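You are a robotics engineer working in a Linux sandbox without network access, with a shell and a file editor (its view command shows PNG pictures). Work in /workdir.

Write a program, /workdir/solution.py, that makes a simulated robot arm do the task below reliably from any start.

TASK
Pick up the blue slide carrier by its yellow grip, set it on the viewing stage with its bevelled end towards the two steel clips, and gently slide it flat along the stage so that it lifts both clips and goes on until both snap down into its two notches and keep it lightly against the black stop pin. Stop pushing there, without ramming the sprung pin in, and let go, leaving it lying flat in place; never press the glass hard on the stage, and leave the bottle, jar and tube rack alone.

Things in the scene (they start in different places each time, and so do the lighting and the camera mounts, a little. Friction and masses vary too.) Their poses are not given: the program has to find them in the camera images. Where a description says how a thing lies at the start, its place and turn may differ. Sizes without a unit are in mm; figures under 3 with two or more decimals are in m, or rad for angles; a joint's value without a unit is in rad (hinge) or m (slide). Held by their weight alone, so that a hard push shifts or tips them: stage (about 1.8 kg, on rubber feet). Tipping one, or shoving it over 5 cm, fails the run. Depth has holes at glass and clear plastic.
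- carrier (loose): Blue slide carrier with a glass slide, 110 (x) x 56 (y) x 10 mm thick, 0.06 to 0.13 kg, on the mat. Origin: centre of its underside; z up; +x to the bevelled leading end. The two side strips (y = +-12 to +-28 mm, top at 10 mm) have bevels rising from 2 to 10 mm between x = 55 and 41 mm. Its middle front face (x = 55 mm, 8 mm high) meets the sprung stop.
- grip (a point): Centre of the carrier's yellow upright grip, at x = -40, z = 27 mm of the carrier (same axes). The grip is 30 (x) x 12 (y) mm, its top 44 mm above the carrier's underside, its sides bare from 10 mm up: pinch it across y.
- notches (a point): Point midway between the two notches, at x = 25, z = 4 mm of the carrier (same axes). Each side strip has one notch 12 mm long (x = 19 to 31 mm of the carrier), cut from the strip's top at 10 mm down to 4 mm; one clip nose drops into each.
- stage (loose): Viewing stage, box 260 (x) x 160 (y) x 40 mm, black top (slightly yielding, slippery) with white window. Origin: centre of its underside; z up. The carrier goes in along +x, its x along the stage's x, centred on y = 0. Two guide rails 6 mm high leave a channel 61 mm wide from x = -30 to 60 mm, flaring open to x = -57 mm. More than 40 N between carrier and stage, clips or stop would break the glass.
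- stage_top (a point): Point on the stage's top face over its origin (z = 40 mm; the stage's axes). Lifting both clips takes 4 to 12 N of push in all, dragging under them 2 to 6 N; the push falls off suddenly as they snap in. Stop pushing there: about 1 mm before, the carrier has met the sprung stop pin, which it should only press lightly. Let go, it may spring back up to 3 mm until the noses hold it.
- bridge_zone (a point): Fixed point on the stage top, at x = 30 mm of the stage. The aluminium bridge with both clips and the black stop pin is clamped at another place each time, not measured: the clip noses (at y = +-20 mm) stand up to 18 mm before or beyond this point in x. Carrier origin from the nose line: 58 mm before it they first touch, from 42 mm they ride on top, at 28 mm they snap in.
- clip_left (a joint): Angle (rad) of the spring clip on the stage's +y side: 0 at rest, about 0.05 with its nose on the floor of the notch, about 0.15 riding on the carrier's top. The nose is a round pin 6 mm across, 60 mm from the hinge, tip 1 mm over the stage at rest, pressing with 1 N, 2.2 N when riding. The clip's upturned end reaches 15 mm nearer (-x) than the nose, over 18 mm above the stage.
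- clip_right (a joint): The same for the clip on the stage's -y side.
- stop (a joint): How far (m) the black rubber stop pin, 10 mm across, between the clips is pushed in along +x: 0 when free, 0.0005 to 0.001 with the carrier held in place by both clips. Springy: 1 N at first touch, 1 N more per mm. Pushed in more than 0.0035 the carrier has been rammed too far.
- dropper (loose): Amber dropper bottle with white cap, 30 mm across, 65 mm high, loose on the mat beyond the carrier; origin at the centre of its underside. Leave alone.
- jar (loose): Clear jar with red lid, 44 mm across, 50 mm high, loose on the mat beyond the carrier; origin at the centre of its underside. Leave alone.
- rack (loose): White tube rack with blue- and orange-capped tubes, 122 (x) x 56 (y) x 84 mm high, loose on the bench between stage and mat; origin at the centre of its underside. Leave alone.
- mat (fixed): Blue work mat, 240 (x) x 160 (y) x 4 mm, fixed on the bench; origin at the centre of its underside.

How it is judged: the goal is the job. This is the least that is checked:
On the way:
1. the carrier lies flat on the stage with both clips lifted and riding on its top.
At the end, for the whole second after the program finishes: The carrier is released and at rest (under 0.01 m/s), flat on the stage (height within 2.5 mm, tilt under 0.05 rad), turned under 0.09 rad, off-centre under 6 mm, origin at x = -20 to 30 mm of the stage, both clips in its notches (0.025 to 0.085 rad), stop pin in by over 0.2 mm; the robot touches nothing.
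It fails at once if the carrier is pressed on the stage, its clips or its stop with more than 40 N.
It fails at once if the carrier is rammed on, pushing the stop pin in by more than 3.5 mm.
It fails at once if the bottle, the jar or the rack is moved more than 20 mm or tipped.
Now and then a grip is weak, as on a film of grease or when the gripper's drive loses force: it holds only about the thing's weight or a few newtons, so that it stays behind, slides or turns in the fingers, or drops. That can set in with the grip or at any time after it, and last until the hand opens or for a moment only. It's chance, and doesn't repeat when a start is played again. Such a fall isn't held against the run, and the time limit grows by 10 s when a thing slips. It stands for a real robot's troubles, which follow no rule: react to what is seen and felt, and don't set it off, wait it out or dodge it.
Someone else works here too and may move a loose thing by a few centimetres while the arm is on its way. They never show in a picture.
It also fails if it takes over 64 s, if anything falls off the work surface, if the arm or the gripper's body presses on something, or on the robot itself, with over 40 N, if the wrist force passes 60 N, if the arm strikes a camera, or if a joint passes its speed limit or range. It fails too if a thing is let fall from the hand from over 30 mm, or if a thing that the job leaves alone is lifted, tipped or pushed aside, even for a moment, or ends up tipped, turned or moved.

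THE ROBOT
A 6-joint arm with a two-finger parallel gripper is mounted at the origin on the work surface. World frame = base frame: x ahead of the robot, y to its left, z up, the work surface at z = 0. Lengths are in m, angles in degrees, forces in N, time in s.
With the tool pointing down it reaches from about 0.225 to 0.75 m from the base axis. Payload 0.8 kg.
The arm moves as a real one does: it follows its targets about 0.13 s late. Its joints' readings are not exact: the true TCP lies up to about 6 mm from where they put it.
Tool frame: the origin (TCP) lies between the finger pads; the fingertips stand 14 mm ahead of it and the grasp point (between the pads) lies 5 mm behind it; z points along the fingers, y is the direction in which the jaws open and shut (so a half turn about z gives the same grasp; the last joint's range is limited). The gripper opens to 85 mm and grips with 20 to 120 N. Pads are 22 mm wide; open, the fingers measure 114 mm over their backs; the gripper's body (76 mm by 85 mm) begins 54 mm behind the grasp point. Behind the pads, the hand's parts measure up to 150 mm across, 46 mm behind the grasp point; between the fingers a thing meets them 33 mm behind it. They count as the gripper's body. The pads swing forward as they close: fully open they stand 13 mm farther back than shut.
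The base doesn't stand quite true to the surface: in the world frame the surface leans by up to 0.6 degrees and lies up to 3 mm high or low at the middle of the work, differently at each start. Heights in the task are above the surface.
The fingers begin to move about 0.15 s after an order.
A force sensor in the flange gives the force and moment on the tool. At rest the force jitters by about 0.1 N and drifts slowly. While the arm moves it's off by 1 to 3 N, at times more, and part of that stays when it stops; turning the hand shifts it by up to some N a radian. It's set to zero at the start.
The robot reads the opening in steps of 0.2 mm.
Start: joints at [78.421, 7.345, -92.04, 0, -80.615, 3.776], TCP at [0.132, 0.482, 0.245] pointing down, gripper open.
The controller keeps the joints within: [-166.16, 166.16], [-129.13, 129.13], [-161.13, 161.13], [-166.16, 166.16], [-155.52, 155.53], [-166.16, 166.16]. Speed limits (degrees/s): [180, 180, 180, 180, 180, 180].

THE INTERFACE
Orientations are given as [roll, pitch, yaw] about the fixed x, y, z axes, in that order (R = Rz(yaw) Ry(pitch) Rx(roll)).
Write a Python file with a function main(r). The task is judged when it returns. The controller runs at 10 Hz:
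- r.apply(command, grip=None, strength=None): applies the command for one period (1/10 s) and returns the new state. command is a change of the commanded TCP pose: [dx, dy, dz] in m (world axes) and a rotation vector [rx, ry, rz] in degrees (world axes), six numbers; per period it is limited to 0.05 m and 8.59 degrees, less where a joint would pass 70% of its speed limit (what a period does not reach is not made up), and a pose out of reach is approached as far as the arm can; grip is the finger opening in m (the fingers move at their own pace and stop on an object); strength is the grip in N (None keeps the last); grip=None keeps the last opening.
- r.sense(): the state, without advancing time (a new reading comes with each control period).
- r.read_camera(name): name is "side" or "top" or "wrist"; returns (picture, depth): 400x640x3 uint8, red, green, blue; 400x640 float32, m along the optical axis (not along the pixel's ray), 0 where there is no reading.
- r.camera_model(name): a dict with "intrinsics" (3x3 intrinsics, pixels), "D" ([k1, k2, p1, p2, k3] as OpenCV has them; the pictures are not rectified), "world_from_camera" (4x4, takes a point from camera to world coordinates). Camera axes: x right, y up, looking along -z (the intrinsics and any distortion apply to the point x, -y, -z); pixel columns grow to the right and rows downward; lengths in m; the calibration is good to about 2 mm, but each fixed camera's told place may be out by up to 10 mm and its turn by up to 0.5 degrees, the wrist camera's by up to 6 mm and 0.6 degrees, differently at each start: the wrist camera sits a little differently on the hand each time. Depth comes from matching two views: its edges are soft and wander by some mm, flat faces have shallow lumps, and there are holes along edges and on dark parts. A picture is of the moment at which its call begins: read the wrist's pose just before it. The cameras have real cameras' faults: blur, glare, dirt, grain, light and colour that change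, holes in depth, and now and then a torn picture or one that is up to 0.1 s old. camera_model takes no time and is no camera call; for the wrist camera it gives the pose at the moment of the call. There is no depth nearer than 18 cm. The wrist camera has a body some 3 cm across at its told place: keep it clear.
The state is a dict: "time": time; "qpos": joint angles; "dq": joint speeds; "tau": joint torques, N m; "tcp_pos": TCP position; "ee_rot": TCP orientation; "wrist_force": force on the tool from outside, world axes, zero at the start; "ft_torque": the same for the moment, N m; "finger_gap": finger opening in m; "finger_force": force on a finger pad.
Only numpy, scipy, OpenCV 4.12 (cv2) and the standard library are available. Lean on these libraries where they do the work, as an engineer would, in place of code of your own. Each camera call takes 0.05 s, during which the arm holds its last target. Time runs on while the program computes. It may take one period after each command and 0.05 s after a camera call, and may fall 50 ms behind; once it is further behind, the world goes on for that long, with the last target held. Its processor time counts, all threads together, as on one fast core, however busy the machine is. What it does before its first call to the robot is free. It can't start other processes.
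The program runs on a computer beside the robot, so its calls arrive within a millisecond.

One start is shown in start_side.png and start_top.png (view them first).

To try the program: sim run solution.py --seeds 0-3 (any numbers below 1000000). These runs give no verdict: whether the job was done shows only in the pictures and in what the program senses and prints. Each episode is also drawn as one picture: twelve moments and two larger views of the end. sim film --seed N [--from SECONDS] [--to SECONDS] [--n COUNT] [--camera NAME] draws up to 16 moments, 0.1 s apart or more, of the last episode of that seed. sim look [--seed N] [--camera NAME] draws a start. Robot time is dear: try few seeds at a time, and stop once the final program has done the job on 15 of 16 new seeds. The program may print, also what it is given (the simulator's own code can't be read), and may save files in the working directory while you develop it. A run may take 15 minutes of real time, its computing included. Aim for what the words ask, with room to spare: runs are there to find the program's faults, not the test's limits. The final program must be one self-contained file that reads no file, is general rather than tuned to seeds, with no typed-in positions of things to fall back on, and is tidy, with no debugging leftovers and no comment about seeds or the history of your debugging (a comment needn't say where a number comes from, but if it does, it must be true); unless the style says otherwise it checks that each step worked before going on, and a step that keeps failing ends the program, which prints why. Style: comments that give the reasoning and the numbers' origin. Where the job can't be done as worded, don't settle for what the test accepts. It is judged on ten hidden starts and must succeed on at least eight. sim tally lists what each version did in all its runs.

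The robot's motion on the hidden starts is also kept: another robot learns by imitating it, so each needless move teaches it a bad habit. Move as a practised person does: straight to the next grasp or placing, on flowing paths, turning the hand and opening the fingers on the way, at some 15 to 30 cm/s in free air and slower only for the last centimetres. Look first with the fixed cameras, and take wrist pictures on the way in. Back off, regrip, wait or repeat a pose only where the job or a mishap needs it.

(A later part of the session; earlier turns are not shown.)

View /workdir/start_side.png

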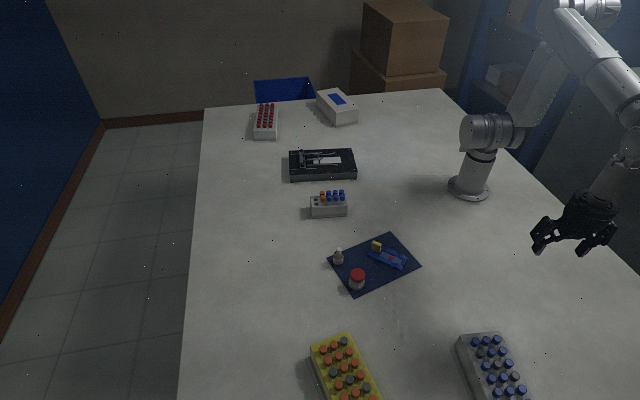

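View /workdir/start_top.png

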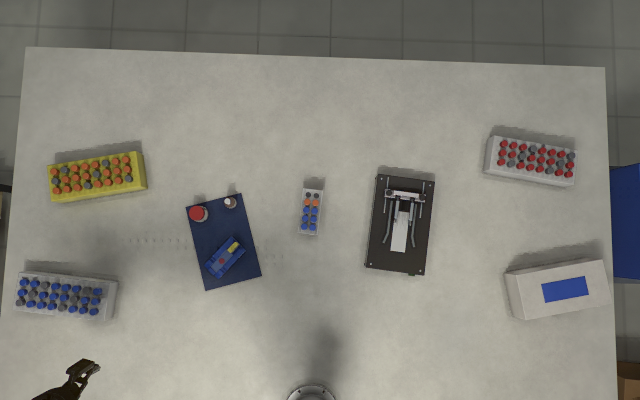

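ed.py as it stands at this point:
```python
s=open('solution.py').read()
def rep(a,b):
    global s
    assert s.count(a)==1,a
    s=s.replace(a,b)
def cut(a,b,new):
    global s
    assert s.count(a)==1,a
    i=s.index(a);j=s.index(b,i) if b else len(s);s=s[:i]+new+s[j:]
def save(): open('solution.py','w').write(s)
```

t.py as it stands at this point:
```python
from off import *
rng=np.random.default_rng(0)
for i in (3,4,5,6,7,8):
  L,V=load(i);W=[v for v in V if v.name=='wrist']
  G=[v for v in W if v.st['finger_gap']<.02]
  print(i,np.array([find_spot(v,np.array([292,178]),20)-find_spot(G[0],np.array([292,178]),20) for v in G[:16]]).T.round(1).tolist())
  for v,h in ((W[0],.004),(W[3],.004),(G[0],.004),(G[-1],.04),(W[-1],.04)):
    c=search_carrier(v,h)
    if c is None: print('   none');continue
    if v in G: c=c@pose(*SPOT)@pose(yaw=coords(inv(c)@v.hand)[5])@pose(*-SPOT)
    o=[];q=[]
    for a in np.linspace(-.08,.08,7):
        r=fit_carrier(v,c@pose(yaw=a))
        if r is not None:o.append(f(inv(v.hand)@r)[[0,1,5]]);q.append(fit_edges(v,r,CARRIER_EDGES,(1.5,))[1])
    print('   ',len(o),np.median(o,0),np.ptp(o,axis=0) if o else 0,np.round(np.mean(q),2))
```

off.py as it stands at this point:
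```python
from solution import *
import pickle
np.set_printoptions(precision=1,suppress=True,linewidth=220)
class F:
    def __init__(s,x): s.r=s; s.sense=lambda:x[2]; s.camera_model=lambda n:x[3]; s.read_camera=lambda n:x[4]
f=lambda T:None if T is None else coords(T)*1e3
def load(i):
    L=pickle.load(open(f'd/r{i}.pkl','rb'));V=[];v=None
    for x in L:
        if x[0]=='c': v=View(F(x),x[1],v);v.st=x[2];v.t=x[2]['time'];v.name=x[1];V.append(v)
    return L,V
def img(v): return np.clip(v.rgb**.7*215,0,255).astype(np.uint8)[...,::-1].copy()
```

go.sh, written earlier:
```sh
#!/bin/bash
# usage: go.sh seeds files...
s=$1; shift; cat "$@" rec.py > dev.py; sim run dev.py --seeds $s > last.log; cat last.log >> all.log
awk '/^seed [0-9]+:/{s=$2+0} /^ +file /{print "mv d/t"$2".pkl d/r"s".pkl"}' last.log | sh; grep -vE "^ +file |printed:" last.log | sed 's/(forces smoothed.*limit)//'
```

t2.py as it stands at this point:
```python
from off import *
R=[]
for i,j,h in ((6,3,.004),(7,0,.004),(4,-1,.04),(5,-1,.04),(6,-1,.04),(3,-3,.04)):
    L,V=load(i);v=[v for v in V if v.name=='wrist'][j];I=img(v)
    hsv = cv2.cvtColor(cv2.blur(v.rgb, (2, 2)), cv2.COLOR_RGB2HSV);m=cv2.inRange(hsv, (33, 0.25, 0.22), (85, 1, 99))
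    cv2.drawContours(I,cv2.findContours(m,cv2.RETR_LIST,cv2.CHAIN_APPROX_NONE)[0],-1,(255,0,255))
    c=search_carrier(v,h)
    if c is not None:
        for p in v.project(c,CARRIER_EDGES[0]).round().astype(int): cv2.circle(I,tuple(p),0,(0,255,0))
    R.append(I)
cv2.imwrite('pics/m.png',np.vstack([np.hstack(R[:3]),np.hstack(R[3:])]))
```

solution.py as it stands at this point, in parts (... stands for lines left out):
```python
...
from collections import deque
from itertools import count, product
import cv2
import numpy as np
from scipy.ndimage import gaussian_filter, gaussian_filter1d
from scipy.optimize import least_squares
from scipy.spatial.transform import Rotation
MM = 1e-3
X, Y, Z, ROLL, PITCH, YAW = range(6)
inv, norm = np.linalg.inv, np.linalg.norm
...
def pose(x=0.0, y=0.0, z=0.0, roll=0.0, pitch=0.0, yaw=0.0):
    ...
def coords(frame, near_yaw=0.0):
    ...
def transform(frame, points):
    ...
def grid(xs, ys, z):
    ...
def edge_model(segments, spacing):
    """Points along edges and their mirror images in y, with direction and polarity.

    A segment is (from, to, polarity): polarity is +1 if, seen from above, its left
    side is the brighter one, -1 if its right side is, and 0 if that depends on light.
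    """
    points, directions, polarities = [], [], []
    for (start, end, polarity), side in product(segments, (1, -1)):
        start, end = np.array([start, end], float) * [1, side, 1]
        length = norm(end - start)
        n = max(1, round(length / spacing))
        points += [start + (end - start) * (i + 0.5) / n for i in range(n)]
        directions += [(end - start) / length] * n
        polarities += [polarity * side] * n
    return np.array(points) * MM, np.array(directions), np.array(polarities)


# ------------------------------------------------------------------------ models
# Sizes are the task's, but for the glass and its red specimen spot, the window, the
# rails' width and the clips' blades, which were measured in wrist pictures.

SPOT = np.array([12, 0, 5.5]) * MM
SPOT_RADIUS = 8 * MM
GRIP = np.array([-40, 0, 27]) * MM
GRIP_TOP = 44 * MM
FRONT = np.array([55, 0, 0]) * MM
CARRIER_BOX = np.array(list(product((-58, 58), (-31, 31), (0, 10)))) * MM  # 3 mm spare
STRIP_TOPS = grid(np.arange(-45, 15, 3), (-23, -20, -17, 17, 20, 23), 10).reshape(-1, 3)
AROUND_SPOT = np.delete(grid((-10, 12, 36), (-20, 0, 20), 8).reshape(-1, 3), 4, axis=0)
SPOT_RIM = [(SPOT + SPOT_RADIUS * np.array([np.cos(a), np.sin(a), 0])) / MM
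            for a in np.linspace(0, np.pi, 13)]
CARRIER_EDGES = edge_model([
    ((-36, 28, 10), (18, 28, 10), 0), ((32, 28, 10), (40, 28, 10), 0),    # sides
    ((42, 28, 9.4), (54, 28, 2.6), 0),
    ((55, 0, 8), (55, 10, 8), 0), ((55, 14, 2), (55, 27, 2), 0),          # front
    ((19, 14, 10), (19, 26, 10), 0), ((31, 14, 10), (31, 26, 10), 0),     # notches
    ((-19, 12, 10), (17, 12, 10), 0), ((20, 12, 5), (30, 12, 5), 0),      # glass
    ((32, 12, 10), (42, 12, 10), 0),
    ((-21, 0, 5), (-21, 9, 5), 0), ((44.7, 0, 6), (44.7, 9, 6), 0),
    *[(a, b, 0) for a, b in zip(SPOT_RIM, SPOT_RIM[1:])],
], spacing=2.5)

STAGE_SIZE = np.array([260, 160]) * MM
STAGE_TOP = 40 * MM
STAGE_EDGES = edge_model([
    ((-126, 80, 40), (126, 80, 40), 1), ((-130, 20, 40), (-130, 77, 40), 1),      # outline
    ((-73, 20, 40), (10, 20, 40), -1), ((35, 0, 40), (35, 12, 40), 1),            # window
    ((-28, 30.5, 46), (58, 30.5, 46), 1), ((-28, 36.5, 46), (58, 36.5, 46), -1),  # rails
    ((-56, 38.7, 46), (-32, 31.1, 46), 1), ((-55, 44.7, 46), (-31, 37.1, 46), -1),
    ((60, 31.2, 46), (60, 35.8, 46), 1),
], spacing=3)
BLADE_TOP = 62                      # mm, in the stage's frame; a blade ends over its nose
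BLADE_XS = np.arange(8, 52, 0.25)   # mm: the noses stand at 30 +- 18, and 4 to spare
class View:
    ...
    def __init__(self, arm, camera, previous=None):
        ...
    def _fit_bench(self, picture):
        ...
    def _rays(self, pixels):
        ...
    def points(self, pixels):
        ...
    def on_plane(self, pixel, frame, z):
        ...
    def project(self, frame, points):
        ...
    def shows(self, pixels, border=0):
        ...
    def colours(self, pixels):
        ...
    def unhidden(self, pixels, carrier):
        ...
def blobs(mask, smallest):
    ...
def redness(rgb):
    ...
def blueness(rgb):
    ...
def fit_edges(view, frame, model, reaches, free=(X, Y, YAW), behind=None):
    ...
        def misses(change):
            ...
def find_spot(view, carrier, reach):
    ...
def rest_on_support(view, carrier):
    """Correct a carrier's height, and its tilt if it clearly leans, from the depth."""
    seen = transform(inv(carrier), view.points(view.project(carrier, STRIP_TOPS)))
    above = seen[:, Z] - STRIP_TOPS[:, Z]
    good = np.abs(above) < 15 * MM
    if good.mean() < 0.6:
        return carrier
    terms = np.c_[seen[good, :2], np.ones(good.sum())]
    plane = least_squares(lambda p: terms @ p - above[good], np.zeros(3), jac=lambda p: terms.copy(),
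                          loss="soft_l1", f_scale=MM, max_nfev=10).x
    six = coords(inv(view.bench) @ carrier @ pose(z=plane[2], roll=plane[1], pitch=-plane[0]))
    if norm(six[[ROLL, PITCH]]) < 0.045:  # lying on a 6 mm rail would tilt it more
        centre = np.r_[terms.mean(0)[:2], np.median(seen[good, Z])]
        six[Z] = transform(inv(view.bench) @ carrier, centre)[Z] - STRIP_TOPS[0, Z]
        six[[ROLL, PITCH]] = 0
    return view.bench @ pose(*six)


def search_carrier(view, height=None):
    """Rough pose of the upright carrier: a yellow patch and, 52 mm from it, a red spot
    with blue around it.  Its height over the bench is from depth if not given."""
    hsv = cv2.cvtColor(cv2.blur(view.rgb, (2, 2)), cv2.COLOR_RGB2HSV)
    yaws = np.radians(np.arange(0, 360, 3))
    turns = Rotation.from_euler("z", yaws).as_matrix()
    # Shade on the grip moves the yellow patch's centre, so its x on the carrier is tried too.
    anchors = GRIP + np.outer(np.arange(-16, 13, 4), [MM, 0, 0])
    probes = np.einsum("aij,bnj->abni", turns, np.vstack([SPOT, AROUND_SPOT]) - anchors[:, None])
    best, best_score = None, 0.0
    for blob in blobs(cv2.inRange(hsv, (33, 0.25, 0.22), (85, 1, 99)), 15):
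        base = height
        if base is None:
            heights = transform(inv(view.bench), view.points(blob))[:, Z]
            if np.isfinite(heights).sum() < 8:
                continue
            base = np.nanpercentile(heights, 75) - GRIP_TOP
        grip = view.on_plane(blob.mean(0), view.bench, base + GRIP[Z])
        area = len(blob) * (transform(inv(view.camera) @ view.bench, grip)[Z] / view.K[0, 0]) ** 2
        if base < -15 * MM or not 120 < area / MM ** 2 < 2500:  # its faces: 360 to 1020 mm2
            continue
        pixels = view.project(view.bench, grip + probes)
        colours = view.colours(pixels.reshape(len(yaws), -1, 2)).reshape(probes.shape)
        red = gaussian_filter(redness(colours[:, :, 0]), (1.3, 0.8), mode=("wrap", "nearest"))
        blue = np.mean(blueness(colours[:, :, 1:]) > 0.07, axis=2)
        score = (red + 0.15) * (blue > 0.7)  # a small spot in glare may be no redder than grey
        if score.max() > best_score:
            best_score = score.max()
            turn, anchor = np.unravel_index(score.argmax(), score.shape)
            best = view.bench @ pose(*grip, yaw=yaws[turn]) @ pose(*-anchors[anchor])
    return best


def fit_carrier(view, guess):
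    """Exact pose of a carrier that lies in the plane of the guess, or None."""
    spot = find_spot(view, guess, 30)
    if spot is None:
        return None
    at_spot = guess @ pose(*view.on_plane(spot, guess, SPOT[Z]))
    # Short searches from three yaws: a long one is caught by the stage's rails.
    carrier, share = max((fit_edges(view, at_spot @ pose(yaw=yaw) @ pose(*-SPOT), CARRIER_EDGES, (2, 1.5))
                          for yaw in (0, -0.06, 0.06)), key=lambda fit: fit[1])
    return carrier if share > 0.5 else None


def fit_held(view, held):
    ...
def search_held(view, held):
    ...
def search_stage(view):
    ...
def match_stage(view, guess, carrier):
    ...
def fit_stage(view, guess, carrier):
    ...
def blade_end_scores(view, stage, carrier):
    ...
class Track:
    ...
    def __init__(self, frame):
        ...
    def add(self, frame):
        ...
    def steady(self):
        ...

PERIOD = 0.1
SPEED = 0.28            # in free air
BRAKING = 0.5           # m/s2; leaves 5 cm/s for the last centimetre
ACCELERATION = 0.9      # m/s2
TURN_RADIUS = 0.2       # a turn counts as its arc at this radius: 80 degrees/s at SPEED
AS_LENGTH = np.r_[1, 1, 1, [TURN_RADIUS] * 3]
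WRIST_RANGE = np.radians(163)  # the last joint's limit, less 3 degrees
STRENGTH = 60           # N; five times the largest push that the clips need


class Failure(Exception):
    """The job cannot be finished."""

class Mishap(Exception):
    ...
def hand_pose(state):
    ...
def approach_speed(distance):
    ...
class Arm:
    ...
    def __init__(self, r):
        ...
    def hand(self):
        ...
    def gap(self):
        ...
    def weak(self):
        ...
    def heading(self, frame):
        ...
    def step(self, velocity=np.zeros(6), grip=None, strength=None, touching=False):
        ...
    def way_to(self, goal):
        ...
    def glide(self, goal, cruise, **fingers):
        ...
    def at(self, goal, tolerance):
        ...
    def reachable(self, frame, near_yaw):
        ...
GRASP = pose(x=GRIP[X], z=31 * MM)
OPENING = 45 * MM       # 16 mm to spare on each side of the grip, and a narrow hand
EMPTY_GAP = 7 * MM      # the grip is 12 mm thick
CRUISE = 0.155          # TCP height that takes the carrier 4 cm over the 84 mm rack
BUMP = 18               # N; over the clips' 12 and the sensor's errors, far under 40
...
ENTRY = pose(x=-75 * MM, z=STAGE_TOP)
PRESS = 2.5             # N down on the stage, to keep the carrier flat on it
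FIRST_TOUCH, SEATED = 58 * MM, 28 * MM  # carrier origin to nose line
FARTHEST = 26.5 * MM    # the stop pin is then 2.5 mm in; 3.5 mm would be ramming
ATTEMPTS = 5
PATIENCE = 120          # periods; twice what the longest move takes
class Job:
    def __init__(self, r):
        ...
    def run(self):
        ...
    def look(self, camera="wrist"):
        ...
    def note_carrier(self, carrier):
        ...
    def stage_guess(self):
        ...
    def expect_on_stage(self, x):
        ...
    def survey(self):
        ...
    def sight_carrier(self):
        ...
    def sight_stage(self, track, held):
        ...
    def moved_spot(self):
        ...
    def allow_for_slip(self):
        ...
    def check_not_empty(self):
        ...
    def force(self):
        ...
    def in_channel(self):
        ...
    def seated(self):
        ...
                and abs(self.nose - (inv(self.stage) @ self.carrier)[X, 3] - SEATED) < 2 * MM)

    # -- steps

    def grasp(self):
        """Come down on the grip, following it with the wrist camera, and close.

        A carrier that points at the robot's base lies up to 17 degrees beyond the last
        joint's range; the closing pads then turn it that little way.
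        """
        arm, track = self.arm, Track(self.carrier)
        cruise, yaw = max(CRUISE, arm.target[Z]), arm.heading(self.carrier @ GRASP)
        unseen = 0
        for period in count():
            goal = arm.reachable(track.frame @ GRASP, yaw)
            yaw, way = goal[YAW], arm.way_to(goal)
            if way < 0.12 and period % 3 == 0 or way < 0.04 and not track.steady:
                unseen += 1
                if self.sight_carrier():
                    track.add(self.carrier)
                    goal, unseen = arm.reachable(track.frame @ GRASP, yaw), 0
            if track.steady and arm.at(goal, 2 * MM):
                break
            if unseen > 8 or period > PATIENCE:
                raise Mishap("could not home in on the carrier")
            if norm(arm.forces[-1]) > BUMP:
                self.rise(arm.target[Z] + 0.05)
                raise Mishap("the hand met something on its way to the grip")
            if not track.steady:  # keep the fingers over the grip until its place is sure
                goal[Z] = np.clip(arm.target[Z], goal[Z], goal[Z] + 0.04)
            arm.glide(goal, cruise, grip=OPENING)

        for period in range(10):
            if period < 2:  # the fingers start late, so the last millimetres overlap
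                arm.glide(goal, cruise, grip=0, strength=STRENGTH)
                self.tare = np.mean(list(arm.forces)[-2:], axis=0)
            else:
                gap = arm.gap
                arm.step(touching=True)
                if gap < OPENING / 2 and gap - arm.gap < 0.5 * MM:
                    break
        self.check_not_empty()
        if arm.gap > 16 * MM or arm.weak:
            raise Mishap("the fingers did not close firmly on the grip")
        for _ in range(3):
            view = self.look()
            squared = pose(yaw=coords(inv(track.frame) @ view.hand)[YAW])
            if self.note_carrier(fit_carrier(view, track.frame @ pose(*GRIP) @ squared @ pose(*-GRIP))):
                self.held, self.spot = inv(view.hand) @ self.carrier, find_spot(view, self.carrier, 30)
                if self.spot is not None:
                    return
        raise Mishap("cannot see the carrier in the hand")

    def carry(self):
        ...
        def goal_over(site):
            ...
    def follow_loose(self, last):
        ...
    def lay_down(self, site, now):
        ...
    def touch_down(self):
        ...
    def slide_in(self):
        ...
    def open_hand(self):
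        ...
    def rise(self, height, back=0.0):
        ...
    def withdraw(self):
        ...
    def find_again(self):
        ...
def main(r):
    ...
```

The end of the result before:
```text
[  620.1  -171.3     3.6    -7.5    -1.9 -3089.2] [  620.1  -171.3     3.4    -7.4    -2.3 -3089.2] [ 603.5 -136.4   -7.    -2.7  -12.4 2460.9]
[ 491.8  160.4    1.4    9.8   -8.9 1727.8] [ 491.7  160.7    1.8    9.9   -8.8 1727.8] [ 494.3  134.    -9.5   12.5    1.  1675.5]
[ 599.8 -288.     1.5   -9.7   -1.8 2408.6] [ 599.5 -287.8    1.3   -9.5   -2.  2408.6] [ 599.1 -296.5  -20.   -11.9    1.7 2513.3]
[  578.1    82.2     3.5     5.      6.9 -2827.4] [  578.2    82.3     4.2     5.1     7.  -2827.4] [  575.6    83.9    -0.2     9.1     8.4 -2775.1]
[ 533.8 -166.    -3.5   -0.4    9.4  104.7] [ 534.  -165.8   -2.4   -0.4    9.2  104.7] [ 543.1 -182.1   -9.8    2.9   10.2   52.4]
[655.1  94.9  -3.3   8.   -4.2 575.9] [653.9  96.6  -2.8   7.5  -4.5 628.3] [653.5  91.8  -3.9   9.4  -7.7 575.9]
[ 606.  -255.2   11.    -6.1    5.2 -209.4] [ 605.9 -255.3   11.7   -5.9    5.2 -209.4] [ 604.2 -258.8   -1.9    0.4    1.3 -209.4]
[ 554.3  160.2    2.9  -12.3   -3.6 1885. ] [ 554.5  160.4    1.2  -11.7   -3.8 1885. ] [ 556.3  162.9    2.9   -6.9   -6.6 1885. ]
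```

```bash
cd /workdir; python3 - <<'E'
from ed import *
rep("base = np.nanpercentile(heights, 75) - GRIP_TOP","base = np.nanpercentile(heights, 85) - GRIP_TOP")
rep("if base < -15 * MM or","if base < -20 * MM or")
rep("good = np.abs(above) < 15 * MM","good = np.abs(above) < 25 * MM")
rep("np.radians(163)  # the last joint's limit, less 3 degrees","np.radians(164.5)  # just inside the last joint's limit")
rep("up to 17 degrees","up to 16 degrees")
save()
E
sed -i '/print(i,np.array/d' t.py; python3 t.py 2>&1| grep '^   '
echo 'WRIST_RANGE=np.radians(152)' > x.py; ./go.sh 3 solution.py x.py dbg.py; ./go.sh 9-12 solution.py dbg.py
```

```text
    7 [  25.3   19.4 -421.1] [0.1 0.  1.4] 0.79
    7 [  40.    -7.1 -185.6] [0.  0.  1.2] 0.96
    7 [ 39.   -1.1 -16. ] [0.1 0.2 4.2] 0.71
    7 [39.1 -0.2 -5.4] [0.  0.  1.4] 0.8
    7 [ 34.4   0.3 -18. ] [0.1 0.1 1.9] 0.78
    7 [  74.3  -96.6 -197.7] [0.1 0.1 2.4] 0.78
    7 [39.2 -0.4  0.5] [0.1 0.1 3.3] 0.83
    7 [39.7 -0.2  5.2] [0.  0.  1.3] 0.87
    7 [39.8 -0.4  1.8] [0.1 0.1 2.3] 0.7
    7 [35.5  0.1  4.5] [0.1 0.  1. ] 0.73
    7 [  65.8 -142.  -159.6] [0.1 0.2 2.8] 0.79
    7 [38.2 -1.4  4.2] [0.1 0.  1.7] 0.93
    7 [39.6 -1.6  1.4] [0.  0.  0.9] 0.95
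    7 [39.8 -1.4 -1.3] [0.1 0.  9. ] 0.77
    7 [ 39.   -1.6 -13.8] [ 0.2  0.1 27.6] 0.73
    7 [ 106.3 -114.6 -283. ] [0.1 0.1 5.3] 0.78
    7 [39.3 -0.3  1.2] [0.1 0.2 7.1] 0.73
    7 [40.1 -1.6  6.1] [0.  0.1 1.6] 0.68
    7 [36.3 -1.9 -0.5] [0.2 0.1 3.6] 0.61
    7 [38.8 -1.9  4.9] [ 0.3  1.1 79.6] 0.57
    7 [-65.9 -85.2 162.5] [0.1 0.1 2.3] 0.82
    7 [38.4  1.2  4.1] [0.1 0.  1.7] 0.92
    7 [40.   1.3  5. ] [0.1 0.  0.9] 0.95
    7 [40.4  1.6  0.7] [0.1 0.  2. ] 0.75
    7 [39.4  1.3  5. ] [ 0.3  0.1 48.5] 0.67
    7 [ -25.3 -107.4  -74.7] [0.  0.1 4. ] 0.73
    7 [39.6  1.1  7. ] [0.1 0.  1.2] 0.79
    7 [39.9  1.5 -7.1] [0.1 0.1 3.4] 0.83
    7 [39.9  1.4 -7.2] [0.1 0.  1.3] 0.76
    7 [ 38.5   0.9 -31. ] [ 0.2  0.5 80. ] 0.66
seed 3: ran (16.99 s, 0.09 s of it while the program computed)
  peaks : {'wrist_N': 7.71, 'joint_speed': 0.43}; upsets: ['stage was moved 25 mm at 7.1 s']
     5.4 grasp [ 38.2  -0.1 -31.4   7.9  -4.   -0.6]
     9.8 carry (np.float64(0.02275), 10, np.float64(0.097))
     10.6 touch_down (array([-75.1,   0.4,  40.1,   0. ,  -0.8,   1. ]), array([-1.4,  0.9,  3.6]))
     14.6 slide_in 34.6:2.9 33.9:2.9 33.2:2.7 32.5:2.0 31.8:3.0 31.0:1.9 30.4:0.9 29.7:-0.4 28.1:-2.9 28.1:-2.9 28.1:-2.4 28.0:-1.4
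     15.6 withdraw (array([-5.5, -0.5, 40.1,  0. ,  0. ,  5.4]), 'd 28.3')
    The carrier is seated under both clips.
seed 3 drawn, picture: /workdir/pics/film_18_3.png
1 run
seed 9: ran (15.11 s, 0.11 s of it while the program computed)
  peaks : {'wrist_N': 7.96, 'joint_speed': 0.17}; upsets: ['stage was moved 22 mm at 6.0 s']
     3.9 grasp [ 39.7  -2.2 -31.3   0.2   0.7   9.3]
     7.6 carry (np.float64(0.04675), 10, np.float64(0.057))
     8.2 touch_down (array([-74.8,   0. ,  40.5,  -0.2,  -0.3,  -1.3]), array([-0.5,  0.2,  3.4]))
     12.7 slide_in 34.9:2.6 34.2:2.5 33.4:2.8 32.7:2.9 32.0:2.8 31.2:1.6 30.6:1.1 29.9:-0.7 28.5:-7.3 28.0:-3.2 28.0:-3.1 28.0:-2.4
     13.7 withdraw (array([18.8, -0.9, 40.4,  0. ,  0. , -8.9]), 'd 28.0')
    The carrier is seated under both clips.
seed 10: ran (16.6 s)
  peaks : {'wrist_N': 7.36, 'joint_speed': 0.3}
     5.1 grasp [ 40.1   3.5 -31.6   1.    0.5  -6. ]
     9.2 carry (np.float64(0.0465), 16, np.float64(0.092))
     9.8 touch_down (array([-75.1,   0.4,  40.5,   0.3,  -0.2,   0.8]), array([-0.4,  0.2,  2.9]))
     14.2 slide_in 34.7:2.3 34.0:2.3 33.2:2.0 32.5:2.1 31.8:1.3 30.9:0.1 30.3:0.1 29.4:-4.9 28.5:-3.7 28.5:-2.9 28.5:-1.4 28.5:-0.1
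     15.2 withdraw (array([19.1, -0.3, 40.5, -0. ,  0. , -3.1]), 'd 27.4')
    The carrier is seated under both clips.
seed 11: ran (17.4 s)
  peaks : {'wrist_N': 7.29, 'joint_speed': 0.23}
     4.8 grasp [ 39.7  -1.8 -32.   -0.5   1.9   8.9]
     5.2 lay_down (array([ 0.423, -0.102,  0.059, -0.001, -0.013, -0.922]), array([-1. ,  0.1, -3.3]))
     5.2 carry (None, 0, [])
    5.2 s: the carrier shifted in the fingers
     5.6 find_again [ 444.1 -133.1    3.8    0.     0.  -924.3]
     6.8 grasp [ 40.2  -1.8 -31.4  -0.8   0.9   8.2]
     10.4 carry (np.float64(0.029), 10, np.float64(0.059))
     11.0 touch_down (array([-74.8,   0. ,  40.4,  -0. ,  -0.5,   1.3]), array([ 0.1, -1.3,  2.8]))
     15.1 slide_in 34.9:3.0 33.9:2.6 33.1:3.0 32.4:2.5 31.6:2.3 31.0:1.7 30.2:0.4 29.0:-5.7 28.2:-2.4 28.3:-2.4 28.3:-2.0 28.2:-0.9
     16.1 withdraw (array([ 0.7, -0.6, 40.3, -0. ,  0. ,  4.7]), 'd 28.3')
    The carrier is seated under both clips.
seed 12: ran (15.9 s)
  peaks : {'wrist_N': 8.85, 'joint_speed': 0.25}
     4.2 grasp [ 40.5   0.2 -31.6   1.1  -0.3  -3. ]
     8.6 carry (np.float64(0.043000000000000003), 10, np.float64(0.085))
     9.2 touch_down (array([-74.9,   0.3,  40.5,   0. ,  -0.1,  -1.4]), array([-0.6,  0.8,  3.5]))
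     13.6 slide_in 35.5:3.1 34.2:3.4 33.6:3.7 32.9:3.5 32.2:3.6 31.4:2.8 30.5:1.4 30.0:1.0 29.0:-4.1 28.0:-2.1 28.0:-2.3 28.0:-0.9
     14.6 withdraw (array([14.9, -1.9, 40.4,  0. ,  0. , 34.3]), 'd 28.1')
    The carrier is seated under both clips.
seed 9 drawn, picture: /workdir/pics/film_22_9.png
seed 10 drawn, picture: /workdir/pics/film_22_10.png
seed 11 drawn, picture: /workdir/pics/film_22_11.png
seed 12 drawn, picture: /workdir/pics/film_22_12.png
4 run
```

```bash
cd /workdir; python3 - <<'E'
from ed import *
cut("CARRIER_EDGES = ","STAGE_SIZE =",'''CARRIER_SIDES = [((-36, 28, 10), (18, 28, 10), 0), ((32, 28, 10), (40, 28, 10), 0),
                 ((42, 28, 9.4), (54, 28, 2.6), 0)]
CARRIER_MARKS = [
    ((55, 0, 8), (55, 10, 8), 0), ((55, 14, 2), (55, 27, 2), 0),          # front
    ((19, 14, 10), (19, 26, 10), 0), ((31, 14, 10), (31, 26, 10), 0),     # notches
    ((-19, 12, 10), (17, 12, 10), 0), ((20, 12, 5), (30, 12, 5), 0),      # glass
    ((32, 12, 10), (42, 12, 10), 0),
    ((-21, 0, 5), (-21, 9, 5), 0), ((44.7, 0, 6), (44.7, 9, 6), 0),
    *[(a, b, 0) for a, b in zip(SPOT_RIM, SPOT_RIM[1:])]]
CARRIER_EDGES = edge_model(CARRIER_SIDES + CARRIER_MARKS, spacing=2.5)
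# On the stage the rails, 2.5 mm away, would be taken for the carrier's sides.
CARRIER_EDGES_ON_STAGE = edge_model(CARRIER_MARKS, spacing=2)

''')
cut("    # Short searches from","    return carrier if share > 0.5",'''    on_stage = (inv(view.bench) @ guess)[Z, 3] > STAGE_TOP / 2
    edges = CARRIER_EDGES_ON_STAGE if on_stage else CARRIER_EDGES
    # Short searches from three yaws: a long one is caught by shadows' edges.
    carrier, share = max((fit_edges(view, at_spot @ pose(yaw=yaw) @ pose(*-SPOT), edges, (2, 1.5))
                          for yaw in (0, -0.06, 0.06)), key=lambda fit: fit[1])
''')
rep("a long one is caught by shadows' edges","a long one can be caught by other things' edges")
save()
E
cat > t4.py <<'E'
from off import *
for i in range(3,13):
    L,V=load(i);v=V[-1];c=search_carrier(v,.04);o=[];q=[]
    for a in np.linspace(-.08,.08,7):
        r=fit_carrier(v,c@pose(yaw=a))
        if r is not None:o.append(f(inv(v.hand)@r)[[0,1,5]]);q.append(fit_edges(v,r,CARRIER_EDGES_ON_STAGE,(1.5,))[1])
    print(i,len(o),np.median(o,0),np.ptp(o,axis=0) if o else 0,np.round(np.mean(q),2))
E
cat > tr.py <<'E'
from off import *
import sys
i,a,b=int(sys.argv[1]),float(sys.argv[2]),float(sys.argv[3])
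L,V=load(i)
for x in L:
    if x[0]=='a' and a<x[3]['time']<b:
        o=x[3];H=hand_pose(o);print('%.2f'%o['time'],f(H),'v',round(norm(x[1][:3])*1e4),o['wrist_force']@H[:3,:3],round(o['finger_gap']*1e3,1),round(o['finger_force'],1))
W=[v for v in V if a<v.t<b and v.name=='wrist'];W=[W[int(k)] for k in np.linspace(0,len(W)-1,12)] if len(W)>12 else W
I=[cv2.putText(cv2.resize(img(v)[60:320,215:375],None,fx=2,fy=2),'%.1f'%v.t,(5,20),0,.7,(0,0,255),2) for v in W];I+=[I[0]*0]*(-len(I)%6)
cv2.imwrite('pics/m.png',np.vstack([np.hstack(I[k:k+6]) for k in range(0,len(I),6)]))
E
python3 t4.py; python3 tr.py 11 0 11.1; python3 tr.py 11 4.5 7 >/dev/null
```

View /workdir/pics/m.png

```text
3 7 [ 37.6   0.9 -20. ] [ 0.2  0.  25.3] 0.78
4 7 [35.5  0.2 -2.7] [0.1 0.1 2.1] 0.81
5 7 [39.2 -2.2  7. ] [ 0.5  1.  53.9] 0.7
6 7 [38.8 -2.8 33.9] [ 0.2  1.5 82.5] 0.63
7 7 [ 39.4   1.4 -13.1] [0.2 0.1 7. ] 0.69
8 7 [38.7  0.9 -4.7] [0.1 0.2 8.6] 0.76
9 7 [ 39.8  -1.1 -16.2] [ 0.4  1.4 74.8] 0.66
10 7 [ 39.9   3.2 -15. ] [0.2 0.1 6.7] 0.8
11 7 [39.9 -2.8  5.8] [ 0.1  0.1 11. ] 0.7
12 7 [40.1  0.4  4.7] [ 0.1  0.2 35.2] 0.71
0.15 [ 132.4  481.4  245.1    0.1    0.6 1300.1] v 75 [0.1 0.6 0.3] 85.3 0.0
0.25 [ 134.9  476.   245.2    0.1    0.5 1279. ] v 150 [0.7 0.6 0.3] 79.8 0.0
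0.35 [ 140.9  463.5  245.1    0.1    0.6 1233.9] v 226 [ 0.2 -0.6  0.3] 66.2 0.0
0.45 [ 149.8  445.   245.3    0.1    0.5 1167.7] v 234 [-0.1  0.4  0. ] 51.6 0.0
0.55 [ 159.7  424.2  245.5    0.1    0.2 1092.9] v 234 [-0.3  0.9  0.1] 45.0 0.0
0.65 [ 169.8  403.3  245.6    0.3   -0.7 1016.2] v 234 [ 1.5  1.  -0.3] 45.0 0.0
0.75 [180.  382.5 245.6   0.5  -2.1 939.4] v 234 [-0.2  0.4 -0.7] 45.0 0.0
0.85 [190.1 361.3 245.6   0.4  -2.  862.5] v 234 [-0.3 -0.7  1.3] 45.0 0.0
0.95 [200.2 340.2 245.6   0.3  -2.2 785.6] v 234 [-0.6  0.1 -0.1] 45.0 0.0
1.05 [210.3 319.1 245.6   0.2  -2.3 708.7] v 234 [-0.6  1.6  0.4] 45.0 0.0
1.15 [220.3 298.  245.5   0.1  -2.4 631.8] v 234 [-0.8  0.7 -0.7] 45.0 0.0
1.25 [230.4 276.9 245.5   0.   -2.6 555. ] v 234 [-0.2  2.4  0.2] 45.0 0.0
1.35 [240.5 255.8 245.5  -0.1  -2.7 478.1] v 234 [-1.1  0.6 -0.7] 45.0 0.0
1.45 [250.6 234.7 245.5  -0.2  -2.8 401.2] v 234 [-0.8 -0.3 -0.2] 45.0 0.0
1.55 [260.6 213.6 245.5  -0.3  -3.  324.2] v 234 [-1.   1.9  0.3] 45.0 0.0
1.65 [270.7 192.5 245.4  -0.4  -3.1 247.3] v 234 [-1.1  2.   0.1] 45.0 0.0
1.75 [280.8 171.4 245.4  -0.5  -3.3 170.3] v 234 [-0.5  1.7  1. ] 45.0 0.0
1.85 [290.9 150.4 245.4  -0.6  -3.4  93.3] v 234 [-0.8  0.7  0.4] 45.0 0.0
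1.95 [300.7 129.2 245.4  -0.8  -3.4  16.3] v 234 [-1.1  1.3 -0. ] 45.0 0.0
2.05 [309.9 107.7 244.9  -1.9  -1.8 -60.7] v 234 [-2.   1.2  0. ] 45.0 0.0
2.15 [ 320.    86.7  243.7   -1.8   -2.5 -137.6] v 236 [-0.6  1.3 -0.3] 45.0 0.0
2.25 [ 330.1   66.   239.7   -1.8   -2.9 -213.6] v 237 [-2.2  1.   1.2] 45.0 0.0
2.35 [ 339.8   45.5  233.6   -2.    -2.7 -288.7] v 238 [-0.3  1.3 -0.3] 45.0 0.0
2.45 [ 349.4   25.1  226.4   -2.3   -2.6 -363.1] v 238 [-1.2  0.6  1.7] 45.0 0.0
2.55 [ 359.     5.   218.3   -2.5   -2.6 -436.8] v 239 [-1.5  0.7  1.8] 45.0 0.0
2.65 [ 368.6  -15.   209.5   -2.6   -2.6 -509.8] v 240 [-1.1  1.7  0.6] 45.0 0.0
2.75 [ 378.   -34.6  199.9   -2.8   -2.8 -581.3] v 229 [-2.2  1.1  0.5] 45.0 0.0
2.90 [ 388.1  -56.8  186.4   -4.2   -1.7 -664.9] v 204 [-2.8  1.3  1. ] 45.0 0.0
3.00 [ 396.1  -69.   178.6   -1.8   -6.3 -726.9] v 183 [-2.4  1.7  0.8] 45.0 0.0
3.10 [ 403.8  -81.4  167.8   -0.9   -9.4 -790.5] v 165 [-1.1  0.6  1.4] 45.0 0.0
3.25 [ 410.8  -93.6  152.9   -1.6  -10.7 -853.6] v 154 [-1.7  0.6  0.4] 45.0 0.0
3.40 [ 417.1  -98.2  139.1    0.9  -14.8 -885.1] v 223 [-2.6  1.1  1.3] 45.0 0.0
3.50 [ 420.7 -100.4  122.9    2.9  -17.7 -900.7] v 202 [-1.9  0.4  1.5] 45.0 0.0
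3.65 [ 421.2 -101.8   97.5   -0.7  -14.2 -914.4] v 191 [-3.3  1.   1.7] 45.0 0.0
3.75 [ 422.9 -102.2   83.     1.5  -16.8 -918.4] v 157 [-2.4  1.5  0.5] 45.0 0.0
3.85 [ 422.9 -102.2   66.9    0.7  -15.9 -920.6] v 118 [-2.2  1.6  0.2] 45.0 0.0
4.00 [ 422.2 -102.1   51.3   -1.1  -14.  -921.5] v 82 [-2.2  1.3  0.7] 45.0 0.0
4.10 [ 423.  -102.2   45.     0.4  -15.6 -922.2] v 51 [-1.7  0.7  0.4] 45.0 0.0
4.20 [ 422.7 -102.1   39.2   -0.2  -14.8 -922.6] v 26 [-2.9  0.7 -0.4] 45.0 0.0
4.35 [ 422.5 -102.1   35.1   -0.8  -14.1 -922.9] v 12 [-1.8  0.8  0.2] 45.0 0.0
4.45 [ 422.8 -101.9   34.3   -0.4  -14.4 -922.9] v 5 [-2.1  1.   0.5] 39.1 0.0
4.55 [ 422.9 -101.7   33.7   -0.5  -14.2 -922.4] v 0 [-2.   1.2  0.5] 24.2 0.0
4.65 [ 423.2 -101.7   33.7   -0.2  -14.7 -922.1] v 0 [0.6 3.2 5.7] 11.1 60.0
4.75 [ 423.2 -101.7   33.7   -0.2  -14.7 -922.1] v 0 [-2.4  0.4  7.4] 11.1 60.4
4.90 [ 423.  -101.6   34.    -0.4  -14.4 -922. ] v 90 [-2.5  1.2 -1.7] 11.3 44.9
5.00 [ 420.7 -101.3   39.8   -4.9  -10.  -922. ] v 180 [-1.3 -0.3 -1.6] 11.9 3.8
5.25 [ 423.2 -101.5   60.3    0.5  -15.1 -921.7] v 12 [-2.3  0.5 -0.8] 10.8 22.8
5.40 [ 422.7 -101.4   59.2   -1.4  -13.  -920.8] v 0 [-2.4  0.8 -0. ] 10.8 22.9
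5.50 [ 423.  -101.4   59.2   -1.3  -13.1 -920.6] v 0 [-2.3  0.5  0.2] 16.6 0.0
5.60 [ 423.1 -101.6   59.3   -1.2  -13.3 -920.8] v 0 [-2.1  0.4  0.3] 31.6 0.0
5.80 [ 423.  -101.8   59.3   -1.1  -13.2 -921.5] v 25 [-1.6  0.8  0.2] 45.0 0.0
5.95 [ 421.5 -101.4   58.5   -0.5  -13.5 -922.2] v 90 [-1.6  0.9  0.8] 45.0 0.0
6.05 [ 421.  -101.3   52.8    1.5  -15.4 -922.7] v 83 [-2.   0.5  0.7] 45.0 0.0
6.20 [ 419.2 -101.    42.    -1.4  -12.2 -922.8] v 52 [-2.7  0.6  0.6] 45.0 0.0
6.30 [ 419.6 -100.9   38.    -0.6  -12.9 -922.5] v 27 [-2.1  0.5  0.3] 45.0 0.0
6.40 [ 419.6 -100.8   34.9   -0.7  -12.7 -922.3] v 11 [-1.9  0.9  0.5] 45.0 0.0
6.50 [ 419.6 -100.7   33.4   -0.7  -12.7 -922.1] v 4 [-2.7  0.8  0.3] 39.1 0.0
6.60 [ 419.7 -100.7   32.9   -0.5  -12.9 -922. ] v 0 [-2.7  0.9  0.6] 24.2 0.0
6.70 [ 420.1 -100.7   33.1    0.2  -13.7 -921.9] v 0 [-0.3  2.9  4.9] 11.1 59.9
6.80 [ 420.1 -100.7   33.     0.   -13.8 -921.7] v 0 [-3.1  0.4  5.9] 11.1 60.3
6.95 [ 419.8 -100.7   33.3   -0.2  -13.5 -921.8] v 90 [-2.4  1.  -1.9] 11.1 59.3
7.05 [ 417.6 -100.4   39.2   -4.7   -9.1 -921.8] v 180 [-2.6  0.8 -1.9] 11.1 59.3
7.20 [ 419.2 -100.7   60.    -1.7  -12.7 -921.5] v 250 [-2.   1.2 -1.8] 11.1 59.3
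7.30 [ 418.5 -100.7   78.9   -3.8  -11.  -921.3] v 208 [-2.2 -0.2 -1.3] 11.1 59.3
7.40 [ 419.4 -100.2  100.5   -2.   -13.4 -920. ] v 181 [-1.9  0.4 -1.1] 11.1 59.3
7.55 [ 420.   -93.2  122.2   -0.   -15.2 -909. ] v 205 [-1.4 -0.6 -0.3] 11.1 59.3
7.65 [ 418.7  -80.5  132.3   -2.8  -11.7 -890.2] v 249 [-1.5  0.9 -0.2] 11.1 59.3
7.75 [ 418.7  -59.8  142.6   -2.3  -11.7 -857.8] v 268 [-1.1  0.2  0.5] 11.1 59.3
7.90 [ 418.7  -28.8  150.6   -0.5  -11.6 -808.9] v 267 [-1.4 -1.1 -0.3] 11.1 59.3
8.00 [ 418.2   -7.1  152.7   -1.5  -10.5 -775.4] v 267 [-2.2  0.8  0.5] 11.1 59.3
8.10 [ 417.3   18.6  153.8   -2.5   -9.4 -734.4] v 267 [-2.2  0.1 -0.6] 11.1 59.3
8.25 [ 416.5   51.2  155.    -1.2   -9.  -683.2] v 267 [-1.3 -0.4 -0.6] 11.1 59.3
8.35 [ 416.1   72.9  155.1   -1.8   -8.3 -649.7] v 267 [-1.1 -0.4 -1.4] 11.1 59.3
8.45 [ 415.8   98.7  155.2   -2.1   -8.  -608.8] v 267 [-2.2  0.8 -0.6] 11.1 59.2
8.60 [ 414.9  131.3  155.1   -1.9   -6.5 -557.8] v 267 [-0.8 -0.9 -1. ] 11.1 59.2
8.70 [ 414.4  152.8  155.2   -2.6   -6.  -524.1] v 267 [-1.4  0.2 -0.1] 11.1 59.2
8.80 [ 414.2  178.7  155.3   -2.6   -5.7 -483.2] v 267 [-1.1  0.1  0.3] 11.1 59.2
8.95 [ 413.3  211.3  155.1   -2.6   -4.2 -432.5] v 258 [-1.7 -0.5 -0.2] 11.1 59.2
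9.05 [ 412.8  231.7  155.2   -3.4   -3.6 -400.3] v 217 [-2.2 -0.   0.3] 11.1 59.2
9.15 [ 412.6  253.6  155.3   -3.1   -3.3 -366.2] v 177 [-0.9  0.3 -0.5] 11.1 59.2
9.30 [ 412.3  276.2  154.9   -3.2   -2.4 -333. ] v 147 [-2.   0.6 -0.4] 11.1 59.2
9.45 [ 415.6  290.3  154.3   -2.8   -5.2 -320.3] v 151 [-1.5  0.8  0.4] 11.1 59.2
9.55 [ 418.4  299.7  147.7   -1.2   -8.7 -313. ] v 164 [-1.1  0.6  0.2] 11.1 59.2
9.70 [ 420.   308.9  130.7   -3.2   -9.2 -305.4] v 147 [-1.7  0.4 -0.6] 11.1 59.2
9.80 [ 421.7  312.9  120.3   -0.4  -12.2 -302.7] v 136 [-1.7  0.3  0.2] 11.1 59.2
9.90 [ 422.   315.   106.6   -0.9  -12.3 -301. ] v 133 [-1.9  0.1  0.2] 11.1 59.2
10.05 [ 421.4  315.5   90.1   -3.4  -10.9 -300. ] v 95 [-1.5  0.6 -0.5] 11.1 59.2
10.15 [ 421.9  316.3   83.2   -1.1  -12.5 -299.9] v 62 [-0.9  1.5  0.5] 11.1 59.2
10.25 [ 421.7  316.3   76.5   -1.3  -12.2 -299.8] v 35 [-1.5  1.3 -0.3] 11.1 59.2
10.40 [ 421.5  316.3   71.6   -1.7  -11.9 -300.3] v 16 [-1.5  1.4 -0.8] 11.1 59.2
10.50 [ 421.5  316.7   70.6   -0.8  -12.5 -301.5] v 3 [-1.3  1.7 -0.5] 11.1 59.2
10.60 [ 421.4  316.8   70.    -0.8  -12.4 -301.9] v 3 [-1.3  1.  -0.6] 11.1 59.2
10.70 [ 421.4  316.8   69.6   -0.7  -12.5 -302. ] v 3 [-1.2  0.9 -0.3] 11.1 59.2
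10.80 [ 421.3  316.8   69.2   -0.8  -12.4 -302. ] v 3 [-1.3  0.8 -0.6] 11.1 59.2
10.90 [ 421.3  316.8   68.9   -0.9  -12.3 -302. ] v 3 [-1.4  0.9 -0.7] 11.1 59.2
11.00 [ 421.3  316.8   68.7   -0.9  -12.3 -302. ] v 3 [-1.4  0.1  2.4] 11.1 59.7
```

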